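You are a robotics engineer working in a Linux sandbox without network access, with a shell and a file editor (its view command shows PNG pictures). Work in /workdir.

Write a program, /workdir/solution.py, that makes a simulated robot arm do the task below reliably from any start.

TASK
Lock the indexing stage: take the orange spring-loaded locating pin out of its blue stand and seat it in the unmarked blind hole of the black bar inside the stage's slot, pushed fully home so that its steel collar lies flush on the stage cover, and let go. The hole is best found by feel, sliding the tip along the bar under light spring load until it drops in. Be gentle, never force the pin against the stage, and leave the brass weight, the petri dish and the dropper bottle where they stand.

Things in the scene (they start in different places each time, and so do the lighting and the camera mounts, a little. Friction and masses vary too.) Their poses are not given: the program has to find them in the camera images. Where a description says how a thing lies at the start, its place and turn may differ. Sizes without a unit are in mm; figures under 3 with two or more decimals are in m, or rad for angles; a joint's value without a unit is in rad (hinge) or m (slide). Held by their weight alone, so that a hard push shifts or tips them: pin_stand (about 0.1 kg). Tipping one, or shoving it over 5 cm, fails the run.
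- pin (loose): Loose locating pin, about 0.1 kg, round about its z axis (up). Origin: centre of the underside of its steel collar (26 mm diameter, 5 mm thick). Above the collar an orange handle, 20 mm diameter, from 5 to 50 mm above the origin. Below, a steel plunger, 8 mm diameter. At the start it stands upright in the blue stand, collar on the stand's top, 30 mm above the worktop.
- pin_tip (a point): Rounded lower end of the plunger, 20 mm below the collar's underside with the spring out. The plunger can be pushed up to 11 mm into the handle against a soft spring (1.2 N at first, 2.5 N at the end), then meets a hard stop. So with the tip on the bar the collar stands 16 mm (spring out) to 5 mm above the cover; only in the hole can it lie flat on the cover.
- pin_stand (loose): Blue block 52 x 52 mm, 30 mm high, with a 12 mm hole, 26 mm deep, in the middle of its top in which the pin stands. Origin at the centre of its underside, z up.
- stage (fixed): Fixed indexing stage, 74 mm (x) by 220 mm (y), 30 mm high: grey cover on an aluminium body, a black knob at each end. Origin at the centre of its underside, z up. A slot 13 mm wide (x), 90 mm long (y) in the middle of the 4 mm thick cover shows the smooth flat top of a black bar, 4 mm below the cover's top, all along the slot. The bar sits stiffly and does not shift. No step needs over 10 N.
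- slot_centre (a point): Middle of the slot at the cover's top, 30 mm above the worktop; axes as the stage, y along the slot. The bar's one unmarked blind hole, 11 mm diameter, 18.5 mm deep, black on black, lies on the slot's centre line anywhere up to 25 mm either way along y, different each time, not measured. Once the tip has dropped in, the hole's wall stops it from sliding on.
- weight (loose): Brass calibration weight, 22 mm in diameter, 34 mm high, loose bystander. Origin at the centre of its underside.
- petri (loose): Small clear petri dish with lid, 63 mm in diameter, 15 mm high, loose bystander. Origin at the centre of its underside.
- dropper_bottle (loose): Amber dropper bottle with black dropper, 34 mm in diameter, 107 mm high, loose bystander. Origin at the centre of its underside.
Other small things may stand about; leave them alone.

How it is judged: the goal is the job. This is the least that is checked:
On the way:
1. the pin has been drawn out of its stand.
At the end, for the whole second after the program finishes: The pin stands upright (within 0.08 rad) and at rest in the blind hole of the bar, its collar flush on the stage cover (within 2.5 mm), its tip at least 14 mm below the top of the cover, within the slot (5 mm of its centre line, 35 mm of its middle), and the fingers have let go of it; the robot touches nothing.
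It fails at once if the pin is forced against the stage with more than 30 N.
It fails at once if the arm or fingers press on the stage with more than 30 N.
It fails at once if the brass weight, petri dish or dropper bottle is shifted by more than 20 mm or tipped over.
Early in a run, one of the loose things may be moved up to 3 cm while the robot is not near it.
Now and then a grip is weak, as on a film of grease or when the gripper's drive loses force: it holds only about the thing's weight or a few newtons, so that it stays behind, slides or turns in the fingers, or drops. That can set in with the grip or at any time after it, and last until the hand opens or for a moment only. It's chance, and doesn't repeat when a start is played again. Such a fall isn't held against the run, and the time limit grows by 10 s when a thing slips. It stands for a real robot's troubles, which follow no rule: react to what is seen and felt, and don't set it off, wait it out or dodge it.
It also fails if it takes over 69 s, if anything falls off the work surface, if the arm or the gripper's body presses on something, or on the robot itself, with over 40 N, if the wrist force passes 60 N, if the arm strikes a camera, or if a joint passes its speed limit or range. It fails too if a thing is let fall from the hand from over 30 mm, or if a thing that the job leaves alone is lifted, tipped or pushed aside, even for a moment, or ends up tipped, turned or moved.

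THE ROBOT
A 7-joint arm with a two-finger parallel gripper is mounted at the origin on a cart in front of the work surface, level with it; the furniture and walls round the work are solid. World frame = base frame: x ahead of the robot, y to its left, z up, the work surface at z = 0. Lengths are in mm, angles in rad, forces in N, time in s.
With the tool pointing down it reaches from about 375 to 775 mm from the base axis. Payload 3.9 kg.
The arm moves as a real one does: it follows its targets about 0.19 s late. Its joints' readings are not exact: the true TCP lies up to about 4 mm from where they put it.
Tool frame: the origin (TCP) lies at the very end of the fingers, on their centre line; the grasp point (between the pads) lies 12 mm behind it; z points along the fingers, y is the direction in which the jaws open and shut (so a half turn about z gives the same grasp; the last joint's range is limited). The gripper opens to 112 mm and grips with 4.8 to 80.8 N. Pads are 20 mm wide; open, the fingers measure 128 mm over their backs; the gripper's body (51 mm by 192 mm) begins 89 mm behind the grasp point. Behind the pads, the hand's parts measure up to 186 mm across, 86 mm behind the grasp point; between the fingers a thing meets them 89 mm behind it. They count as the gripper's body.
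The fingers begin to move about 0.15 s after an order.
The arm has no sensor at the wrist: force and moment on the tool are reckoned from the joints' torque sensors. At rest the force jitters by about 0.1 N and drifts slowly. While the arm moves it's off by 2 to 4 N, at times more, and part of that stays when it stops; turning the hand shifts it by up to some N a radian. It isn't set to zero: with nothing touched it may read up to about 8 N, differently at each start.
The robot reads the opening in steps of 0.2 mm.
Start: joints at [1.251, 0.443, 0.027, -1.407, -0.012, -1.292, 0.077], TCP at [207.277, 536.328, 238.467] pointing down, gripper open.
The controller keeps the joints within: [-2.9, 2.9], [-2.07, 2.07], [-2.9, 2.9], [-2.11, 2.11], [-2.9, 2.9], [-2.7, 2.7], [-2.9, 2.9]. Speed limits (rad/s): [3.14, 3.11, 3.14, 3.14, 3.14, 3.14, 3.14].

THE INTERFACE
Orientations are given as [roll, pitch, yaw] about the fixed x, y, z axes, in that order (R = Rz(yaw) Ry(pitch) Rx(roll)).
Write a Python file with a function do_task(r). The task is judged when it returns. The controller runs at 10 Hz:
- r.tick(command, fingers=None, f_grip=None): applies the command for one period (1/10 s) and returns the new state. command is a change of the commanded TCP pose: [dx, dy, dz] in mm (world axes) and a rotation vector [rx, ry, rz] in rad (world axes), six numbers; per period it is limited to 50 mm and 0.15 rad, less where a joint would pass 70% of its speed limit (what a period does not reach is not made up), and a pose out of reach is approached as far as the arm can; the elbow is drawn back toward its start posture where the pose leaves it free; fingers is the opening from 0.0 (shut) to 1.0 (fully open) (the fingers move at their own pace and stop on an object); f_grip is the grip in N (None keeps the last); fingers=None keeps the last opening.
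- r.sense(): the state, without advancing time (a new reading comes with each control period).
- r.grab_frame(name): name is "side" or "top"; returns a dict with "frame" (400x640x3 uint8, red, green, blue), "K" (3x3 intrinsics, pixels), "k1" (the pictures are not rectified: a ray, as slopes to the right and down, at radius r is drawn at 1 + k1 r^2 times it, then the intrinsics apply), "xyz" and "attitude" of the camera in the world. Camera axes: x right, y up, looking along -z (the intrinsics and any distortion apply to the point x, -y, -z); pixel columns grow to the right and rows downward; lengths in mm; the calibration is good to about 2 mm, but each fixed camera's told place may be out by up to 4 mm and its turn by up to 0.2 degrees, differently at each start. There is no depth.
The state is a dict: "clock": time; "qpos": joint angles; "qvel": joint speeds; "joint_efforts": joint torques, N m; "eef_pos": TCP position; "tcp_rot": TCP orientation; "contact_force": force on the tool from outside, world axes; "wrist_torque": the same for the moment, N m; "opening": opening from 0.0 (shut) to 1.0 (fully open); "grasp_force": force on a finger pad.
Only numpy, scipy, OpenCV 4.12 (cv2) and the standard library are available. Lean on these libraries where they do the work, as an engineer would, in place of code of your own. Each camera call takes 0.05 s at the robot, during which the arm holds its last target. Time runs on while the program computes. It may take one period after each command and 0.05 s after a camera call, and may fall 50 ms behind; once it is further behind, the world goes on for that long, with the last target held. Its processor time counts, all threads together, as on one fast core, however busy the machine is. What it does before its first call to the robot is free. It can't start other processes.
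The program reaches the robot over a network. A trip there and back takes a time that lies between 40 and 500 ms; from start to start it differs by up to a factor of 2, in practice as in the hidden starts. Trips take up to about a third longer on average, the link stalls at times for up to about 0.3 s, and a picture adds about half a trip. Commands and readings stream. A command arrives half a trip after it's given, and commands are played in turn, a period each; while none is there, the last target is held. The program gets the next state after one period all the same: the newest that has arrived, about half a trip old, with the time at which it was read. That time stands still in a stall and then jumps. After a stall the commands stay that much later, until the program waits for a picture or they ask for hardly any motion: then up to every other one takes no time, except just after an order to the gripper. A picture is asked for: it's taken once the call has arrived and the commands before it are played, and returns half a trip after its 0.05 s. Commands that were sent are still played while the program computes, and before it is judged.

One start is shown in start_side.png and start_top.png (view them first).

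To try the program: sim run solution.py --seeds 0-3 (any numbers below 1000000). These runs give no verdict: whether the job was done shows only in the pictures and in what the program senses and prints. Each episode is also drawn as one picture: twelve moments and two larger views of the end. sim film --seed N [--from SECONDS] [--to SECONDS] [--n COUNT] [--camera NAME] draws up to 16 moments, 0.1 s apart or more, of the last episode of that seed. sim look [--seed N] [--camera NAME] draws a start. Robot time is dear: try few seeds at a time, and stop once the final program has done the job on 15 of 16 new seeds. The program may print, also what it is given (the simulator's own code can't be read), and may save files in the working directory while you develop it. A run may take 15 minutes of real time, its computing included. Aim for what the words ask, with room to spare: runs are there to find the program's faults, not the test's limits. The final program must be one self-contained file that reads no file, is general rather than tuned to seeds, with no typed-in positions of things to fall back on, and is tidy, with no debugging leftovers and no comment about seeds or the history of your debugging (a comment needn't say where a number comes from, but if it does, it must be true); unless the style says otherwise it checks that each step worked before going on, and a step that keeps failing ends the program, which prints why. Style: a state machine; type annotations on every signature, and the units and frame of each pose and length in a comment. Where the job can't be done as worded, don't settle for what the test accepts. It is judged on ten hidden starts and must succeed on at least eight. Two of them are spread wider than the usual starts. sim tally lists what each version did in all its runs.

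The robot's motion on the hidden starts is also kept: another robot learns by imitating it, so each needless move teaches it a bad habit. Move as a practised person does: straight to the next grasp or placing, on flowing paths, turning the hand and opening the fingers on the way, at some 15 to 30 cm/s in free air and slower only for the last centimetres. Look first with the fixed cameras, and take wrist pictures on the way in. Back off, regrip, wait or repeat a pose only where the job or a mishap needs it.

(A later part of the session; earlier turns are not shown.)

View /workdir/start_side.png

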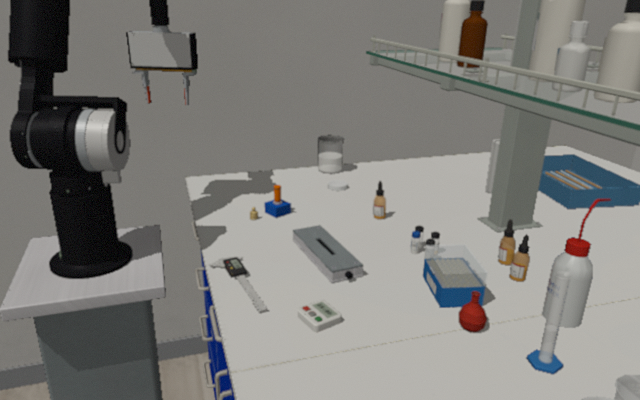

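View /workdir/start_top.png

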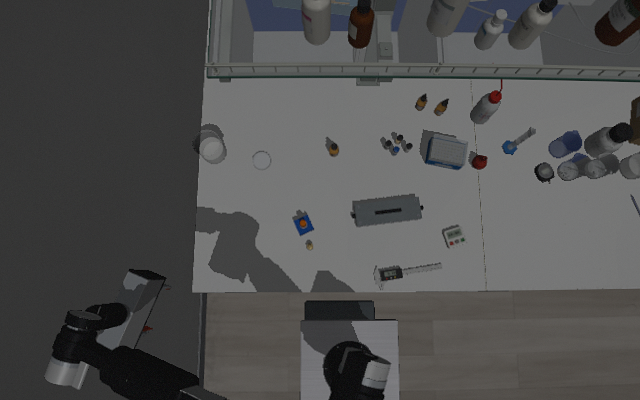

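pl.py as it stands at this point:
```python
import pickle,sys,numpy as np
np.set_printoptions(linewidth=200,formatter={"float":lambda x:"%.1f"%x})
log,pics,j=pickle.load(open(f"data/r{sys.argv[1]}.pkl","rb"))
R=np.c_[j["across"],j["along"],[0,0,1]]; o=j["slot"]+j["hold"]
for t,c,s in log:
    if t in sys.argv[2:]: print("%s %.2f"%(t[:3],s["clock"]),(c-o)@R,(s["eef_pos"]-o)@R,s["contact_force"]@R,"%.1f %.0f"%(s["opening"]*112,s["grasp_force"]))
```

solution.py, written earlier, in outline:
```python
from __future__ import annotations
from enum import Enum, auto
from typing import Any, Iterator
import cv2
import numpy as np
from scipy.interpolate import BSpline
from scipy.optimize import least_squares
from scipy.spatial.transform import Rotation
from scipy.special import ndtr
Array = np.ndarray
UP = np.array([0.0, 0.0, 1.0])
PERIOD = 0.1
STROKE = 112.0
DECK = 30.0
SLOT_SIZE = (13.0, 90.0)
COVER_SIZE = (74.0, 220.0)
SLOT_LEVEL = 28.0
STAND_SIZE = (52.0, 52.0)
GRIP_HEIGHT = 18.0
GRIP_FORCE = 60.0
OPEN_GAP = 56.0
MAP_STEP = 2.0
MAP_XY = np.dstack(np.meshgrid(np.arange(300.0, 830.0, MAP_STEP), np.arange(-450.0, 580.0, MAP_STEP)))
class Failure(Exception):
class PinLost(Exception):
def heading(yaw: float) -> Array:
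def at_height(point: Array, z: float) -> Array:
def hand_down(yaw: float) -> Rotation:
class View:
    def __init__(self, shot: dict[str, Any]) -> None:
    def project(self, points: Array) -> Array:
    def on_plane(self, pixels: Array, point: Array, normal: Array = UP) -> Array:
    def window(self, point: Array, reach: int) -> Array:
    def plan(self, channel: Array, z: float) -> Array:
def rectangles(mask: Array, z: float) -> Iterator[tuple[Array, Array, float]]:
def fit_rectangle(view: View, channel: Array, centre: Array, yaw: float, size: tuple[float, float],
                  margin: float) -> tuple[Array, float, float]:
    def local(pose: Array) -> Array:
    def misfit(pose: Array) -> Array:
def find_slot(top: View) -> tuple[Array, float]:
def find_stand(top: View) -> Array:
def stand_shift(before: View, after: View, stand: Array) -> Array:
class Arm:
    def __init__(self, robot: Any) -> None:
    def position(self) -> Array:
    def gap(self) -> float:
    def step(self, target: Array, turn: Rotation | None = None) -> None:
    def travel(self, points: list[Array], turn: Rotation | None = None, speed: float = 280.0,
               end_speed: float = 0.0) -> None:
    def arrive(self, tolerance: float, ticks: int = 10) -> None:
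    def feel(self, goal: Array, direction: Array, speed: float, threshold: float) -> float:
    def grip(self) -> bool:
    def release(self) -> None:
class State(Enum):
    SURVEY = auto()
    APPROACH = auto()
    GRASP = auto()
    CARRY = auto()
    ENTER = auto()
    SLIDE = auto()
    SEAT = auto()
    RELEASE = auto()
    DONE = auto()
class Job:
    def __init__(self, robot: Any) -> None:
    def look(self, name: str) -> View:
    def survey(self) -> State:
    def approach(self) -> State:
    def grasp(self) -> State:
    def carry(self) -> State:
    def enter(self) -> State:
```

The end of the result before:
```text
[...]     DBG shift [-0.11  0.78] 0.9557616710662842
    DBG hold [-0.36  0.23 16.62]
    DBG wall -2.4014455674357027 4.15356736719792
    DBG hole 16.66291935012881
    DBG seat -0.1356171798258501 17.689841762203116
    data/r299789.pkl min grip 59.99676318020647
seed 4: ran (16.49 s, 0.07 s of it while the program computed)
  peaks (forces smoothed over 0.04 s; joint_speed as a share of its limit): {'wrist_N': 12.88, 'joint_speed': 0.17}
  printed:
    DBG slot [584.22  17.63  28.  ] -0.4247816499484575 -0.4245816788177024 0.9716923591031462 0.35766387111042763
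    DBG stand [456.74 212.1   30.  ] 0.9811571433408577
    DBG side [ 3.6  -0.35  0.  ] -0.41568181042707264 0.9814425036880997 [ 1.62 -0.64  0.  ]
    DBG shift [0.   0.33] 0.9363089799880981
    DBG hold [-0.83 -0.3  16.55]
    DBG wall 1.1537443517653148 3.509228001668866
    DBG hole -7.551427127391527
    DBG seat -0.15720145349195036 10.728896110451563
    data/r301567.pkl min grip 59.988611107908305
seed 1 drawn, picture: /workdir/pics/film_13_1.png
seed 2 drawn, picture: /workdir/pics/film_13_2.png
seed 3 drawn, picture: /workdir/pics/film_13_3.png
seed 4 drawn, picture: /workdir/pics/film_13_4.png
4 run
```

```bash
cd /workdir; python3 pl.py 299787 GRASP CARRY ENTER SLIDE SEAT RELEASE; for n in 299789 284306; do echo; python3 pl.py $n ENTER;  python3 pl.py $n SLIDE | tail -16; python3 pl.py $n SEAT RELEASE | head -n -9; done
```

```text
GRA 2.23 [169.0 -359.0 64.8] [169.4 -359.2 71.2] [-3.5 1.9 -1.8] 55.9 0
GRA 2.33 [167.4 -357.2 57.0] [170.0 -358.3 69.2] [-3.9 0.4 -1.3] 55.9 0
GRA 2.43 [166.8 -356.6 43.8] [170.0 -358.0 67.1] [-3.5 -0.3 -0.6] 55.9 0
GRA 2.53 [166.8 -356.6 29.5] [168.9 -358.3 61.4] [-4.6 -0.0 -1.0] 55.9 0
GRA 2.63 [166.8 -356.6 16.8] [167.9 -358.2 51.3] [-3.8 -0.0 -0.3] 55.9 0
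GRA 2.73 [166.8 -356.6 7.7] [167.3 -357.6 38.4] [-4.6 -0.2 -1.9] 55.9 0
GRA 2.83 [166.8 -356.6 2.2] [167.0 -357.1 26.4] [-3.4 0.7 -1.2] 55.9 0
GRA 2.93 [166.8 -356.6 0.4] [166.7 -356.9 14.5] [-5.0 0.6 -0.9] 55.9 0
GRA 3.03 [166.8 -356.6 0.4] [166.8 -356.8 7.2] [-3.1 1.0 -0.2] 55.9 0
GRA 3.13 [166.8 -356.6 0.4] [166.9 -356.8 3.2] [-3.5 0.3 -0.3] 55.9 0
GRA 3.23 [166.8 -356.6 0.4] [167.1 -356.8 1.8] [-3.2 0.7 -0.3] 55.9 0
GRA 3.33 [166.8 -356.6 0.4] [167.2 -356.9 1.3] [-3.6 0.5 -0.0] 51.9 0
GRA 3.43 [166.8 -356.6 0.4] [167.1 -356.8 0.7] [-3.7 0.2 0.1] 39.5 0
GRA 3.53 [166.8 -356.6 0.4] [166.9 -356.8 0.3] [-2.9 -0.5 -0.2] 27.0 0
GRA 3.63 [166.8 -356.6 0.4] [166.9 -356.9 0.0] [-4.4 -0.6 7.8] 18.9 60
CAR 3.73 [166.8 -356.6 3.3] [167.1 -356.9 -0.0] [-8.0 -0.7 18.2] 18.9 60
CAR 3.83 [166.8 -356.6 12.0] [167.4 -357.0 -0.1] [-9.0 -1.2 19.7] 18.9 60
CAR 3.93 [166.8 -356.6 26.4] [167.8 -357.1 0.2] [-2.7 -0.5 -2.5] 18.9 60
CAR 4.03 [166.3 -355.5 46.4] [165.4 -356.2 4.0] [-3.5 -1.4 -3.8] 18.9 60
CAR 4.13 [155.6 -334.8 56.6] [163.2 -355.1 15.2] [-3.8 2.0 -4.0] 18.9 60
CAR 4.23 [143.2 -310.7 61.1] [164.3 -354.1 32.8] [-2.6 0.3 -2.9] 18.9 60
CAR 4.33 [130.6 -286.4 63.7] [162.7 -346.5 49.2] [-3.5 -1.1 -1.1] 18.9 60
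CAR 4.43 [118.1 -262.0 65.4] [153.2 -328.9 58.3] [-3.7 0.9 -3.0] 18.9 60
CAR 4.53 [105.5 -237.6 66.6] [140.2 -304.4 63.4] [-4.1 0.5 -2.8] 18.9 60
CAR 4.63 [92.9 -213.1 67.3] [128.5 -279.5 66.6] [-3.8 1.6 -1.3] 18.9 60
CAR 4.73 [80.3 -188.7 67.8] [116.2 -255.2 68.4] [-2.8 0.6 -2.1] 18.9 60
CAR 4.83 [67.7 -164.2 68.0] [103.8 -230.7 69.5] [-3.1 1.1 -0.4] 18.9 60
CAR 4.93 [55.1 -139.8 68.0] [91.3 -206.1 70.2] [-4.2 1.0 -2.6] 18.9 60
CAR 5.03 [42.5 -115.3 67.8] [78.8 -181.6 70.6] [-3.1 0.8 -0.5] 18.9 60
CAR 5.13 [29.9 -90.9 67.2] [66.3 -157.0 70.8] [-2.2 1.0 -0.9] 18.9 60
CAR 5.23 [17.6 -67.1 66.1] [53.9 -132.5 70.7] [-2.3 -1.1 -1.7] 18.9 60
CAR 5.33 [7.1 -46.6 64.0] [41.5 -107.9 70.3] [-3.7 0.3 -1.6] 18.9 60
CAR 5.43 [-1.3 -30.4 58.6] [29.2 -84.0 69.4] [-5.3 2.3 -1.9] 18.9 60
CAR 5.53 [-1.5 -30.0 43.3] [18.0 -62.0 67.6] [-2.1 0.9 -1.8] 18.9 60
CAR 5.63 [-1.5 -30.0 31.7] [9.5 -44.2 64.7] [-5.7 2.4 -0.4] 18.9 60
CAR 5.73 [-1.5 -30.0 23.9] [5.8 -35.1 57.0] [-4.0 1.3 0.5] 18.9 60
CAR 5.83 [-1.5 -30.0 20.0] [3.1 -32.4 44.2] [-3.5 1.4 -2.0] 18.9 60
CAR 6.09 [-1.5 -30.0 20.0] [-0.9 -30.7 23.2] [-3.3 1.1 -1.8] 18.9 60
ENT 6.19 [-1.5 -30.0 18.0] [-0.9 -30.5 21.6] [-4.5 0.6 -2.3] 18.9 60
ENT 6.29 [-1.5 -30.0 16.0] [-0.8 -30.4 21.1] [-4.9 -0.2 -2.0] 18.9 60
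ENT 6.39 [-1.5 -30.0 14.0] [-0.8 -30.3 19.9] [-5.5 -0.2 -1.4] 18.9 60
ENT 6.49 [-1.5 -30.0 12.0] [-1.0 -30.1 18.0] [-3.9 1.1 -2.2] 18.9 60
ENT 6.59 [-1.5 -30.0 10.0] [-1.3 -29.9 16.0] [-2.9 0.9 -2.1] 18.9 60
ENT 6.69 [-1.5 -30.0 9.0] [-1.4 -29.7 14.1] [-2.9 0.1 0.4] 18.9 60
ENT 6.79 [-1.5 -30.0 9.0] [-1.4 -29.5 12.2] [-2.7 0.6 0.2] 18.9 60
ENT 6.88 [-1.5 -30.0 9.0] [-1.5 -29.3 10.9] [-2.1 -0.0 0.1] 18.9 60
ENT 6.99 [-1.5 -30.0 9.0] [-1.6 -29.3 10.2] [-1.4 0.4 0.6] 18.9 60
ENT 7.09 [-1.5 -30.0 9.0] [-1.6 -29.2 10.0] [-1.7 0.7 0.5] 18.9 60
ENT 7.19 [-1.5 -30.0 9.0] [-1.6 -29.3 9.9] [-2.0 0.6 0.6] 18.9 60
ENT 7.29 [-1.5 -30.0 9.0] [-1.5 -29.5 9.8] [-2.6 1.5 0.7] 18.9 60
ENT 7.39 [-1.5 -30.0 9.0] [-1.4 -29.8 9.7] [-2.9 1.7 0.9] 18.9 60
ENT 7.49 [-1.5 -30.0 9.0] [-1.3 -29.9 9.7] [-3.2 1.3 0.8] 18.9 60
ENT 7.59 [-1.5 -30.0 9.0] [-1.3 -30.0 9.7] [-3.2 1.4 0.9] 18.9 60
ENT 7.69 [-1.5 -30.0 9.0] [-1.3 -30.1 9.7] [-3.1 1.5 0.8] 18.9 60
ENT 7.79 [-1.5 -30.0 9.0] [-1.3 -30.1 9.7] [-3.1 1.6 1.0] 18.9 60
ENT 7.89 [-1.5 -30.0 9.0] [-1.3 -30.1 9.6] [-3.0 1.7 1.0] 18.9 60
ENT 7.98 [-0.9 -30.0 9.0] [-1.3 -30.1 9.6] [-3.1 1.7 1.1] 18.9 60
ENT 8.09 [-0.3 -30.0 9.0] [-1.3 -30.1 9.6] [-3.0 1.7 1.4] 18.9 60
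ENT 8.19 [0.3 -30.0 9.0] [-1.3 -30.2 9.4] [-2.4 1.6 1.4] 18.9 60
ENT 8.29 [0.9 -30.0 9.0] [-1.4 -30.4 9.2] [-2.9 1.5 1.6] 18.9 60
ENT 8.39 [1.5 -30.0 9.0] [-1.4 -30.5 8.8] [-2.9 1.7 1.5] 18.9 60
ENT 8.49 [2.1 -30.0 9.0] [-1.2 -30.5 8.7] [-3.9 1.1 1.6] 18.9 60
ENT 8.59 [2.7 -30.0 9.0] [0.3 -30.2 8.9] [-6.0 0.5 1.4] 18.9 60
ENT 8.69 [3.3 -30.0 9.0] [0.6 -30.2 9.0] [-7.3 0.7 1.2] 18.9 60
ENT 8.79 [-2.5 -30.0 9.0] [1.0 -30.2 9.1] [-8.3 0.4 1.2] 18.9 60
ENT 8.89 [-2.5 -30.0 9.0] [1.2 -30.2 9.1] [-9.2 0.7 1.7] 18.9 60
ENT 8.99 [-2.5 -30.0 9.0] [1.2 -30.2 9.1] [-9.2 0.5 1.4] 18.9 60
ENT 9.09 [-2.5 -30.0 9.0] [0.7 -30.7 8.8] [-5.7 2.2 1.3] 18.9 60
ENT 9.19 [-2.5 -30.0 9.0] [0.2 -30.8 8.1] [-3.8 1.6 2.2] 18.9 60
ENT 9.29 [-2.5 -30.0 9.0] [-0.9 -30.3 8.0] [-3.2 -0.0 1.4] 18.9 60
ENT 9.39 [-2.5 -30.0 9.0] [-1.7 -29.8 8.6] [-3.6 0.3 1.1] 18.9 60
SLI 9.49 [-2.5 -28.9 9.0] [-2.0 -29.6 9.1] [-3.3 1.3 0.8] 18.9 60
SLI 9.59 [-2.5 -27.8 9.0] [-2.0 -29.7 9.5] [-3.3 1.1 1.1] 18.9 60
SLI 9.69 [-2.5 -26.7 9.0] [-2.0 -29.7 9.5] [-3.0 0.8 1.3] 18.9 60
SLI 9.79 [-2.5 -25.6 9.0] [-2.0 -29.7 9.5] [-3.7 0.7 1.5] 18.9 60
SLI 9.89 [-2.5 -24.5 9.0] [-2.0 -29.7 9.5] [-3.7 0.2 1.1] 18.9 60
SLI 9.99 [-2.5 -23.4 9.0] [-2.4 -28.7 9.5] [-4.4 0.5 0.2] 18.9 60
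SLI 10.09 [-2.5 -22.3 9.0] [-3.0 -27.1 9.5] [-4.2 0.7 0.6] 18.9 60
SLI 10.19 [-2.5 -21.2 9.0] [-2.3 -25.1 10.1] [-2.6 1.4 1.1] 18.9 60
SLI 10.29 [-2.5 -20.1 9.0] [-1.5 -23.2 10.7] [-3.2 1.6 0.0] 18.9 60
SLI 10.39 [-2.5 -19.0 9.0] [-1.4 -21.9 11.1] [-3.5 1.6 0.3] 18.9 60
SLI 10.49 [-2.5 -17.9 9.0] [-1.5 -20.6 11.1] [-2.5 0.9 1.2] 18.9 60
SLI 10.59 [-2.5 -16.8 9.0] [-1.8 -19.4 10.6] [-2.4 0.8 0.3] 18.9 60
SLI 10.69 [-2.5 -15.7 9.0] [-2.1 -18.3 10.1] [-2.7 1.0 -0.1] 18.9 60
SLI 10.79 [-2.5 -14.6 9.0] [-2.3 -17.2 9.9] [-2.6 1.7 0.7] 18.9 60
SLI 10.89 [-2.5 -13.5 9.0] [-2.4 -16.3 9.8] [-1.7 1.3 0.5] 18.9 60
SLI 10.99 [-2.5 -12.4 9.0] [-2.4 -15.1 9.7] [-1.8 1.1 0.0] 18.9 60
SLI 11.09 [-2.5 -11.3 9.0] [-2.4 -13.9 9.7] [-1.9 0.7 -0.4] 18.9 60
SLI 11.19 [-2.5 -10.2 9.0] [-2.5 -12.8 9.8] [-2.1 1.0 -0.1] 18.9 60
SLI 11.29 [-2.5 -9.1 9.0] [-2.5 -11.6 9.8] [-3.1 2.1 -0.7] 18.9 60
SLI 11.39 [-2.5 -8.0 9.0] [-2.6 -10.4 9.8] [-2.2 1.6 -0.1] 18.9 60
SLI 11.49 [-2.5 -6.9 9.0] [-2.6 -9.3 9.8] [-2.5 2.2 -0.0] 18.9 60
SLI 11.59 [-2.5 -5.8 9.0] [-2.6 -8.1 9.8] [-2.5 1.8 -0.1] 18.9 60
SLI 11.69 [-2.5 -4.7 9.0] [-2.6 -7.1 9.8] [-3.3 2.1 -0.7] 18.9 60
SLI 11.79 [-2.5 -3.6 9.0] [-2.4 -6.4 9.7] [-3.5 1.7 -1.0] 18.9 60
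SLI 11.89 [-2.5 -2.5 9.0] [-2.3 -5.4 9.7] [-3.4 2.4 -0.9] 18.9 60
SLI 11.99 [-2.5 -1.4 9.0] [-2.2 -4.4 9.7] [-3.5 2.5 -0.8] 18.9 60
SLI 12.09 [-2.5 -0.3 9.0] [-2.2 -3.3 9.7] [-3.7 2.7 0.1] 18.9 60
SLI 12.19 [-2.5 0.8 9.0] [-2.2 -2.2 9.7] [-3.4 2.2 -0.5] 18.9 60
SLI 12.29 [-2.5 1.9 9.0] [-2.2 -1.1 9.7] [-3.8 1.8 0.6] 18.9 60
SLI 12.39 [-2.5 3.0 9.0] [-2.2 0.0 9.7] [-4.0 2.2 0.2] 18.9 60
SLI 12.49 [-2.5 4.1 9.0] [-2.2 1.1 9.7] [-4.0 1.4 1.2] 18.9 60
SLI 12.59 [-2.5 5.2 9.0] [-2.2 2.2 9.7] [-3.8 0.6 1.7] 18.9 60
SLI 12.69 [-2.5 6.3 9.0] [-2.2 3.2 9.6] [-4.1 -0.1 2.1] 18.9 60
SLI 12.79 [-2.5 7.4 9.0] [-2.2 4.2 9.6] [-4.8 -0.1 1.6] 18.9 60
SLI 12.89 [-2.5 8.5 9.0] [-2.2 5.3 9.6] [-3.8 0.2 1.1] 18.9 60
SLI 12.99 [-2.5 9.6 9.0] [-2.1 6.5 9.7] [-3.9 1.5 1.1] 18.9 60
SLI 13.09 [-2.5 10.7 9.0] [-2.1 7.7 9.7] [-3.9 3.5 0.6] 18.9 60
SLI 13.19 [-2.5 11.8 9.0] [-2.0 9.1 9.7] [-5.3 2.6 0.7] 18.9 60
SLI 13.29 [-2.5 12.9 9.0] [-2.4 10.0 9.6] [-3.8 0.9 -0.7] 18.9 60
SLI 13.39 [-2.5 14.0 9.0] [-2.4 10.6 9.5] [-3.7 1.0 -0.4] 18.9 60
SLI 13.49 [-2.5 15.1 9.0] [-2.2 11.8 9.5] [-3.2 0.6 -0.1] 18.9 60
SLI 13.59 [-2.5 16.2 9.0] [-2.2 12.9 9.6] [-3.2 1.3 -0.8] 18.9 60
SLI 13.69 [-2.5 17.3 9.0] [-2.4 13.8 9.6] [-2.7 -2.3 -0.7] 18.9 60
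SLI 13.79 [-2.5 18.4 9.0] [-2.5 14.0 9.4] [-2.4 -4.8 -0.6] 18.9 60
SLI 13.89 [-2.5 12.0 9.0] [-2.6 14.3 9.3] [-2.3 -7.9 -0.8] 18.9 60
SLI 13.99 [-2.5 12.0 9.0] [-2.6 14.4 9.2] [-2.0 -8.2 -0.7] 18.9 60
SLI 14.09 [-2.5 12.0 9.0] [-2.5 14.3 9.2] [-2.7 -7.0 -0.7] 18.9 60
SLI 14.19 [-2.5 12.0 9.0] [-2.2 13.8 9.2] [-3.4 -1.6 -2.2] 18.9 60
SLI 14.29 [-2.5 12.0 9.0] [-1.4 13.2 9.2] [-3.7 -0.5 -1.9] 18.9 60
SLI 14.39 [-2.5 12.0 9.0] [-1.2 12.3 8.9] [-4.3 0.6 -2.4] 18.9 60
SLI 14.49 [-2.5 12.0 9.0] [-1.5 11.3 8.5] [-4.2 0.2 -2.5] 18.9 60
SEA 14.59 [-2.5 12.0 7.8] [-1.8 10.8 8.3] [-3.4 -0.1 -2.7] 18.9 60
SEA 14.69 [-2.5 12.0 6.6] [-2.2 11.1 8.2] [-3.5 0.2 -2.5] 18.9 60
SEA 14.79 [-2.5 12.0 5.4] [-2.2 11.5 8.1] [-3.4 0.5 -2.3] 18.9 60
SEA 14.89 [-2.5 12.0 4.2] [-2.0 11.7 7.8] [-3.4 -0.2 -2.5] 18.9 60
SEA 14.99 [-2.5 12.0 3.0] [-1.7 12.0 7.6] [-3.6 0.2 -2.2] 18.9 60
SEA 15.09 [-2.5 12.0 1.8] [-1.4 12.3 7.3] [-4.1 0.8 -2.0] 18.9 60
SEA 15.19 [-2.5 12.0 0.6] [-1.3 12.5 7.0] [-4.6 0.7 -1.6] 18.9 60
SEA 15.29 [-2.5 12.0 -0.6] [-1.5 12.7 5.4] [-4.2 0.2 -2.6] 18.9 60
SEA 15.39 [-2.5 12.0 -1.8] [-1.8 12.5 3.4] [-3.8 1.2 -2.4] 18.9 60
SEA 15.49 [-2.5 12.0 -3.0] [-2.1 12.3 1.7] [-3.7 1.9 -2.0] 18.9 60
SEA 15.53 [-2.5 12.0 -4.2] [-2.2 12.2 1.0] [-3.7 1.6 -2.4] 18.9 60
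SEA 15.69 [-2.5 12.0 -5.4] [-2.2 12.0 -0.5] [-6.6 -2.5 26.7] 18.9 60
SEA 15.79 [-2.5 12.0 -0.5] [-2.2 12.0 -0.6] [-9.1 -3.8 36.1] 18.9 60
REL 15.89 [-2.5 12.0 -0.5] [-2.1 12.1 -0.6] [-9.5 -5.2 45.5] 18.9 60
REL 15.99 [-2.5 12.0 -0.5] [-2.2 12.1 -0.6] [-9.5 -5.1 45.6] 18.9 60
REL 16.09 [-2.5 12.0 -0.5] [-2.4 12.0 -1.0] [-4.1 1.8 -1.8] 23.9 0
REL 16.19 [-2.5 12.0 -0.5] [-2.4 11.9 -0.9] [-5.2 1.2 -1.5] 35.5 0
REL 16.29 [-2.5 12.0 2.4] [-2.4 12.0 -0.9] [-4.8 1.2 -1.2] 47.8 0
REL 16.39 [-2.5 12.0 11.2] [-2.4 11.9 -0.9] [-5.0 1.5 -1.2] 54.9 0
REL 16.49 [-2.5 12.0 25.9] [-4.2 10.8 -0.6] [-4.2 1.3 -1.7] 55.9 0
REL 16.59 [-2.5 12.0 43.2] [-5.5 9.6 4.5] [-4.3 0.8 -1.4] 55.9 0
REL 16.69 [-2.5 12.0 56.9] [-3.9 10.4 16.7] [-4.5 2.0 -0.5] 55.9 0
REL 16.79 [-2.5 12.0 66.7] [-3.1 11.0 31.9] [-4.1 2.5 -1.4] 55.9 0
REL 16.89 [-2.5 12.0 72.5] [-2.7 11.1 46.4] [-3.8 1.9 -1.2] 55.9 0
REL 16.99 [-2.5 12.0 74.5] [-2.5 11.2 58.2] [-4.8 1.6 -0.2] 55.9 0
REL 17.09 [-2.5 12.0 74.5] [-2.3 11.6 66.9] [-3.9 1.4 -0.7] 55.9 0

ENT 6.33 [-1.5 -30.0 18.0] [-1.3 -30.1 21.7] [1.9 1.0 0.5] 18.9 60
ENT 6.43 [-1.5 -30.0 16.0] [-1.1 -30.4 21.1] [1.6 1.3 0.9] 18.9 60
ENT 6.53 [-1.5 -30.0 14.0] [-1.0 -30.7 19.8] [1.4 0.4 1.6] 18.9 60
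ENT 6.63 [-1.5 -30.0 12.0] [-1.2 -31.0 17.9] [2.1 -0.4 1.5] 18.9 60
ENT 6.72 [-1.5 -30.0 10.0] [-1.3 -31.2 16.0] [1.6 0.1 1.3] 18.9 60
ENT 6.83 [-1.5 -30.0 9.0] [-1.2 -31.0 14.1] [0.4 0.5 2.0] 18.9 60
ENT 6.93 [-1.5 -30.0 9.0] [-1.2 -30.7 12.0] [0.3 0.0 1.9] 18.9 60
ENT 7.03 [-1.5 -30.0 9.0] [-1.2 -30.6 10.6] [0.1 0.9 2.2] 18.9 60
ENT 7.13 [-1.5 -30.0 9.0] [-1.2 -30.5 10.0] [0.3 1.5 2.0] 18.9 60
ENT 7.23 [-1.5 -30.0 9.0] [-1.2 -30.4 9.7] [0.8 1.5 2.2] 18.9 60
ENT 7.32 [-1.5 -30.0 9.0] [-1.3 -30.3 9.5] [0.4 1.4 2.0] 18.9 60
ENT 7.42 [-1.5 -30.0 9.0] [-1.3 -30.3 9.3] [0.4 1.5 2.1] 18.9 60
ENT 7.53 [-0.9 -30.0 9.0] [-1.4 -30.3 9.1] [0.6 1.7 1.9] 18.9 60
ENT 7.62 [-0.3 -30.0 9.0] [-1.5 -30.2 9.0] [0.8 1.9 1.8] 18.9 60
ENT 7.73 [0.3 -30.0 9.0] [-1.4 -30.2 8.9] [0.6 1.9 2.2] 18.9 60
ENT 7.83 [0.9 -30.0 9.0] [-1.3 -30.2 8.8] [0.1 1.7 1.8] 18.9 60
ENT 7.93 [1.5 -30.0 9.0] [-1.2 -30.2 8.7] [0.2 1.9 2.0] 18.9 60
ENT 8.03 [2.1 -30.0 9.0] [-1.1 -30.2 8.6] [0.1 1.9 2.1] 18.9 60
ENT 8.13 [2.7 -30.0 9.0] [-0.4 -30.2 8.8] [-0.6 2.5 1.8] 18.9 60
ENT 8.22 [3.3 -30.0 9.0] [0.3 -30.2 9.3] [-2.1 2.2 0.5] 18.9 60
ENT 8.33 [3.9 -30.0 9.0] [0.7 -30.1 9.8] [-3.7 2.6 0.7] 18.9 60
ENT 8.43 [-2.4 -30.0 9.0] [1.1 -30.2 9.8] [-5.2 2.5 0.9] 18.9 60
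ENT 8.53 [-2.4 -30.0 9.0] [1.1 -30.1 9.4] [-5.7 2.2 0.2] 18.9 60
ENT 8.63 [-2.4 -30.0 9.0] [1.2 -30.1 9.4] [-4.7 1.9 0.4] 18.9 60
ENT 8.72 [-2.4 -30.0 9.0] [0.3 -30.1 8.5] [-0.5 0.6 0.8] 18.9 60
ENT 8.83 [-2.4 -30.0 9.0] [-0.4 -30.1 7.7] [1.2 1.1 0.7] 18.9 60
ENT 8.93 [-2.4 -30.0 9.0] [-1.1 -30.5 8.3] [1.1 0.6 0.6] 18.9 60
ENT 9.03 [-2.4 -30.0 9.0] [-1.5 -30.6 8.9] [1.7 0.4 0.5] 18.9 60
SLI 12.93 [-2.4 12.9 9.0] [-2.1 9.3 9.8] [0.2 0.7 -0.2] 18.9 60
SLI 12.99 [-2.4 14.0 9.0] [-2.2 10.1 9.7] [0.4 0.3 -0.6] 18.9 60
SLI 13.12 [-2.4 15.1 9.0] [-2.4 12.1 9.7] [-0.1 2.0 -0.3] 18.9 60
SLI 13.23 [-2.4 16.2 9.0] [-2.4 12.8 9.4] [0.5 0.5 -2.0] 18.9 60
SLI 13.32 [-2.4 17.3 9.0] [-2.1 13.4 9.5] [0.3 -0.1 -2.3] 18.9 60
SLI 13.43 [-2.4 18.4 9.0] [-2.1 14.7 9.5] [1.3 0.6 -2.3] 18.9 60
SLI 13.53 [-2.4 19.5 9.0] [-2.3 15.7 9.6] [1.2 -0.2 -2.1] 18.9 60
SLI 13.63 [-2.4 20.6 9.0] [-2.4 16.4 9.5] [1.4 -3.6 -1.7] 18.9 60
SLI 13.72 [-2.4 21.7 9.0] [-2.4 16.7 9.5] [0.9 -6.1 -1.1] 18.9 60
SLI 13.83 [-2.4 14.7 9.0] [-2.3 16.9 9.5] [0.7 -9.1 -0.2] 18.9 60
SLI 13.93 [-2.4 14.7 9.0] [-2.3 17.1 9.3] [0.5 -11.0 -0.3] 18.9 60
SLI 14.03 [-2.4 14.7 9.0] [-2.3 17.0 9.3] [0.2 -10.0 -0.3] 18.9 60
SLI 14.12 [-2.4 14.7 9.0] [-2.3 16.9 9.4] [0.1 -8.6 -0.5] 18.9 60
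SLI 14.23 [-2.4 14.7 9.0] [-2.2 16.6 9.3] [-0.1 -5.7 -0.3] 18.9 60
SLI 14.33 [-2.4 14.7 9.0] [-2.2 16.6 9.3] [-0.2 -5.4 -0.3] 18.9 60
SLI 14.43 [-2.4 14.7 9.0] [-2.2 16.6 9.3] [0.0 -5.2 -0.3] 18.9 60
SEA 14.53 [-2.4 14.7 7.8] [-2.2 16.6 9.4] [-0.3 -5.3 -0.5] 18.9 60
SEA 14.63 [-2.4 14.7 6.6] [-2.2 16.6 9.4] [-0.4 -5.3 -0.5] 18.9 60
SEA 14.73 [-2.4 14.7 5.4] [-2.2 16.6 9.4] [-0.4 -5.4 -0.5] 18.9 60
SEA 14.83 [-2.4 14.7 4.2] [-2.2 16.6 9.3] [-0.5 -5.3 -0.1] 18.9 60
SEA 14.93 [-2.4 14.7 3.0] [-2.3 16.6 8.5] [-1.3 -5.8 -0.5] 18.9 60
SEA 15.03 [-2.4 14.7 1.8] [-2.1 16.6 7.5] [-2.8 -5.8 -0.6] 18.9 60
SEA 15.12 [-2.4 14.7 0.6] [-2.1 16.6 6.4] [-1.8 -4.2 -0.3] 18.9 60
SEA 15.23 [-2.4 14.7 -0.6] [-1.9 16.4 5.1] [-1.7 -3.8 0.8] 18.9 60
SEA 15.32 [-2.4 14.7 -1.8] [-2.0 16.4 4.0] [-1.6 -4.1 0.8] 18.9 60
SEA 15.43 [-2.4 14.7 -3.0] [-2.0 16.3 2.8] [-1.2 -3.2 0.6] 18.9 60
SEA 15.53 [-2.4 14.7 -4.2] [-2.0 16.3 1.5] [-1.0 -2.7 -0.3] 18.9 60
SEA 15.63 [-2.4 14.7 -5.4] [-2.0 16.2 0.2] [-0.6 -3.3 0.9] 18.9 60
SEA 15.72 [-2.4 14.7 -6.6] [-2.0 16.3 -0.1] [-2.9 -4.6 17.4] 18.9 60
SEA 15.83 [-2.4 14.7 -0.1] [-2.0 16.2 -0.2] [-5.7 -5.6 29.4] 18.9 60
REL 15.93 [-2.4 14.7 -0.1] [-2.0 16.3 -0.3] [-7.7 -6.4 37.4] 18.9 60
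REL 16.03 [-2.4 14.7 -0.1] [-2.0 16.3 -0.3] [-7.6 -6.4 37.4] 18.9 60
REL 16.12 [-2.4 14.7 -0.1] [-1.8 16.4 -0.5] [3.9 0.6 2.9] 19.9 1
REL 16.23 [-2.4 14.7 -0.1] [-1.6 16.8 -0.4] [2.0 1.3 2.1] 29.6 0
REL 16.32 [-2.4 14.7 -0.1] [-1.7 16.8 -0.4] [1.9 1.7 1.9] 41.7 0
REL 16.43 [-2.4 14.7 2.8] [-2.2 16.2 -0.7] [1.2 1.9 1.8] 53.0 0

ENT 6.44 [-1.5 -30.0 18.0] [-1.3 -31.0 21.9] [-0.1 2.8 -3.9] 18.9 60
ENT 6.54 [-1.5 -30.0 16.0] [-1.1 -30.8 21.2] [-0.5 3.1 -3.7] 18.9 60
ENT 6.64 [-1.5 -30.0 14.0] [-1.1 -30.7 19.8] [-1.5 2.3 -3.5] 18.9 60
ENT 6.74 [-1.5 -30.0 12.0] [-1.3 -30.5 17.8] [-0.3 1.9 -4.2] 18.9 60
ENT 6.84 [-1.5 -30.0 10.0] [-1.4 -30.4 15.6] [-0.2 2.1 -2.4] 18.9 60
ENT 6.94 [-1.5 -30.0 9.0] [-1.3 -30.4 13.7] [-1.3 1.4 -2.1] 18.9 60
ENT 7.03 [-1.5 -30.0 9.0] [-1.3 -30.4 12.0] [-1.5 2.1 -1.0] 18.9 60
ENT 7.14 [-1.5 -30.0 9.0] [-1.3 -30.4 10.5] [-1.4 1.6 -1.1] 18.9 60
ENT 7.24 [-1.5 -30.0 9.0] [-1.3 -30.4 10.0] [-2.3 2.1 -0.7] 18.9 60
ENT 7.34 [-1.5 -30.0 9.0] [-1.3 -30.4 9.6] [-2.6 1.8 -0.9] 18.9 60
ENT 7.44 [-1.5 -30.0 9.0] [-1.4 -30.3 9.2] [-2.1 1.5 -0.6] 18.9 60
ENT 7.53 [-0.9 -30.0 9.0] [-1.5 -30.2 8.9] [-2.0 1.9 -0.7] 18.9 60
ENT 7.64 [-0.3 -30.0 9.0] [-1.6 -30.2 8.6] [-2.5 1.9 -0.8] 18.9 60
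ENT 7.73 [0.3 -30.0 9.0] [-1.5 -30.2 8.5] [-3.1 2.1 -1.1] 18.9 60
ENT 7.83 [0.9 -30.0 9.0] [-1.2 -30.1 8.3] [-3.1 1.9 -1.1] 18.9 60
ENT 7.94 [1.5 -30.0 9.0] [-0.9 -29.9 8.2] [-2.9 2.1 -1.1] 18.9 60
ENT 8.03 [2.1 -30.0 9.0] [-0.8 -29.8 8.1] [-2.7 2.0 -1.0] 18.9 60
ENT 8.14 [2.7 -30.0 9.0] [0.2 -29.8 8.3] [-2.9 2.3 -1.0] 18.9 60
ENT 8.24 [3.3 -30.0 9.0] [1.3 -29.9 9.1] [-3.4 2.5 -1.5] 18.9 60
ENT 8.33 [3.9 -30.0 9.0] [2.3 -30.1 9.6] [-2.8 2.6 -2.0] 18.9 60
ENT 8.43 [4.5 -30.0 9.0] [3.1 -30.3 10.1] [-2.1 2.4 -1.8] 18.9 60
ENT 8.53 [5.1 -30.0 9.0] [3.8 -30.4 10.5] [-2.5 2.5 -1.8] 18.9 60
ENT 8.64 [5.7 -30.0 9.0] [4.0 -30.4 10.7] [-3.4 3.3 -2.0] 18.9 60
ENT 8.73 [6.3 -30.0 9.0] [4.2 -30.4 10.6] [-4.5 2.9 -2.3] 18.9 60
ENT 8.83 [6.9 -30.0 9.0] [4.5 -30.4 10.0] [-4.7 3.1 -1.7] 18.9 60
ENT 8.94 [7.5 -30.0 9.0] [4.8 -30.4 9.5] [-5.7 2.3 -2.2] 18.9 60
ENT 9.04 [1.7 -30.0 9.0] [4.9 -30.4 9.2] [-6.8 2.4 -1.9] 18.9 60
ENT 9.14 [1.7 -30.0 9.0] [5.0 -30.4 9.2] [-7.1 3.1 -1.9] 18.9 60
ENT 9.23 [1.7 -30.0 9.0] [4.6 -30.3 8.8] [-3.3 1.7 -1.8] 18.9 60
ENT 9.34 [1.7 -30.0 9.0] [4.1 -29.8 7.3] [-0.5 1.7 -1.8] 18.9 60
ENT 9.44 [1.7 -30.0 9.0] [3.3 -29.4 7.3] [-0.3 2.8 -1.2] 18.9 60
ENT 9.54 [1.7 -30.0 9.0] [2.6 -29.6 8.2] [-0.9 4.1 -1.1] 18.9 60
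ENT 9.62 [1.7 -30.0 9.0] [2.3 -29.9 8.8] [-1.4 3.5 -0.6] 18.9 60
SLI 11.63 [1.7 -8.0 9.0] [1.8 -11.8 9.6] [-1.3 2.4 -1.9] 18.9 60
SLI 11.74 [1.7 -6.9 9.0] [1.7 -10.3 9.6] [-0.8 4.5 -1.5] 18.9 60
SLI 11.83 [1.7 -5.8 9.0] [1.6 -8.8 9.6] [0.1 3.3 -2.4] 18.9 60
SLI 11.93 [1.7 -4.7 9.0] [1.7 -8.1 9.4] [-0.1 2.1 -2.6] 18.9 60
SLI 12.04 [1.7 -3.6 9.0] [1.7 -7.5 9.4] [0.6 2.2 -2.7] 18.9 60
SLI 12.14 [1.7 -2.5 9.0] [1.7 -6.4 9.5] [-0.2 1.9 -3.6] 18.9 60
SLI 12.23 [1.7 -1.4 9.0] [1.7 -5.3 9.6] [0.2 1.8 -3.4] 18.9 60
SLI 12.34 [1.7 -0.3 9.0] [1.8 -4.5 9.6] [0.0 -0.5 -3.5] 18.9 60
SLI 12.44 [1.7 0.8 9.0] [1.8 -4.4 9.6] [-0.2 -2.6 -3.6] 18.9 60
SLI 12.53 [1.7 -6.4 9.0] [1.8 -4.1 9.6] [-0.7 -5.0 -3.6] 18.9 60
SLI 12.63 [1.7 -6.4 9.0] [1.8 -4.0 9.6] [-1.1 -6.4 -3.8] 18.9 60
SLI 12.73 [1.7 -6.4 9.0] [1.8 -4.1 9.6] [-0.9 -4.4 -3.6] 18.9 60
SLI 12.83 [1.7 -6.4 9.0] [1.8 -4.2 9.6] [-1.3 -2.9 -3.1] 18.9 60
SLI 12.93 [1.7 -6.4 9.0] [1.8 -4.3 9.6] [-1.0 -1.7 -3.1] 18.9 60
SLI 13.03 [1.7 -6.4 9.0] [1.7 -4.3 9.6] [-0.8 -1.9 -3.4] 18.9 60
SLI 13.13 [1.7 -6.4 9.0] [1.8 -4.3 9.6] [-1.2 -0.9 -3.8] 18.9 60
SEA 13.24 [1.7 -6.4 7.8] [1.7 -4.6 9.8] [-1.4 2.0 -3.7] 18.9 60
SEA 13.33 [1.7 -6.4 6.6] [2.0 -5.0 10.3] [-0.9 3.1 -3.0] 18.9 60
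SEA 13.44 [1.7 -6.4 5.4] [2.3 -5.6 10.6] [-0.9 3.7 -3.1] 18.9 60
SEA 13.54 [1.7 -6.4 4.2] [2.2 -5.9 10.5] [-1.5 3.7 -3.0] 18.9 60
SEA 13.64 [1.7 -6.4 3.0] [2.0 -6.0 9.8] [-0.4 2.4 -2.9] 18.9 60
SEA 13.73 [1.7 -6.4 2.1] [1.9 -6.0 8.2] [-0.7 2.5 -4.0] 18.9 60
SEA 13.84 [1.7 -6.4 0.9] [2.7 -6.2 6.4] [0.7 2.4 -4.4] 18.9 60
SEA 13.93 [1.7 -6.4 -0.3] [3.0 -6.9 5.2] [0.0 2.3 -4.4] 18.9 60
SEA 14.04 [1.7 -6.4 -1.5] [3.0 -7.3 4.0] [-1.6 2.5 -4.4] 18.9 60
SEA 14.13 [1.7 -6.4 -2.7] [2.7 -7.3 2.5] [-0.9 1.7 -4.1] 18.9 60
SEA 14.24 [1.7 -6.4 -3.9] [2.5 -7.5 1.0] [-0.1 1.3 -4.4] 18.9 60
SEA 14.33 [1.7 -6.4 -5.1] [2.3 -7.4 0.0] [-3.8 -0.6 10.7] 18.9 60
SEA 14.44 [1.7 -6.4 0.0] [2.5 -7.5 0.0] [-4.3 0.8 9.9] 18.9 60
REL 14.53 [1.7 -6.4 0.0] [2.6 -7.4 -0.1] [-6.6 0.1 22.1] 18.9 60
REL 14.64 [1.7 -6.4 0.0] [2.6 -7.4 -0.0] [-6.6 -0.2 22.0] 18.9 60
REL 14.74 [1.7 -6.4 0.0] [2.7 -7.5 -0.2] [2.0 -0.2 -1.9] 19.9 0
REL 14.84 [1.7 -6.4 0.0] [2.4 -7.6 -0.4] [-0.8 1.3 -2.6] 29.6 0
REL 14.93 [1.7 -6.4 0.0] [2.3 -7.8 -0.4] [-1.6 1.4 -3.5] 40.5 0
REL 15.03 [1.7 -6.4 2.9] [2.3 -7.8 -0.5] [-1.9 1.3 -3.2] 52.3 0
```

```bash
cd /workdir; cat > off.py <<'E'
import pickle,glob,cv2,numpy as np
from solution import *
np.set_printoptions(precision=2,suppress=True)
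rows=[]
for f in sorted(glob.glob("data/r*.pkl")):
    log,pics,j=pickle.load(open(f,"rb"))
    V=[(t,View(d),s) for t,n,d,s in pics if n=="side"]
    for t,v,s in V:
        c=(v.image[...,0]-v.image[...,2])/(v.image.sum(2)+30); v.warmth=np.tanh((c-np.median(c))/.25).astype(np.float32)
    stand_shift(V[0][1],V[1][1],j["stand"])
    r=[]
    for (t,v,s),p in zip(V,[j["stand"]+[0,0,30]]*2+[V[2][2]["eef_pos"],V[3][2]["eef_pos"]-[0,0,50]]):
        u,w=v.project(p).round().astype(int)
        r.append(cv2.resize(v.image[w-28:w+28,u-28:u+28,::-1].astype(np.uint8),None,fx=6,fy=6,interpolation=0))
    rows.append(np.hstack(r))
cv2.imwrite("pics/z.png",np.vstack(rows))
E
python3 off.py
```

View /workdir/pics/z.png

```text
DBG shift [0.   0.11] 0.9980880618095398
DBG shift [-0.11  0.33] 0.9944766163825989
DBG shift [0.   0.44] 0.9885619878768921
DBG shift [0.   0.33] 0.9858987331390381
```

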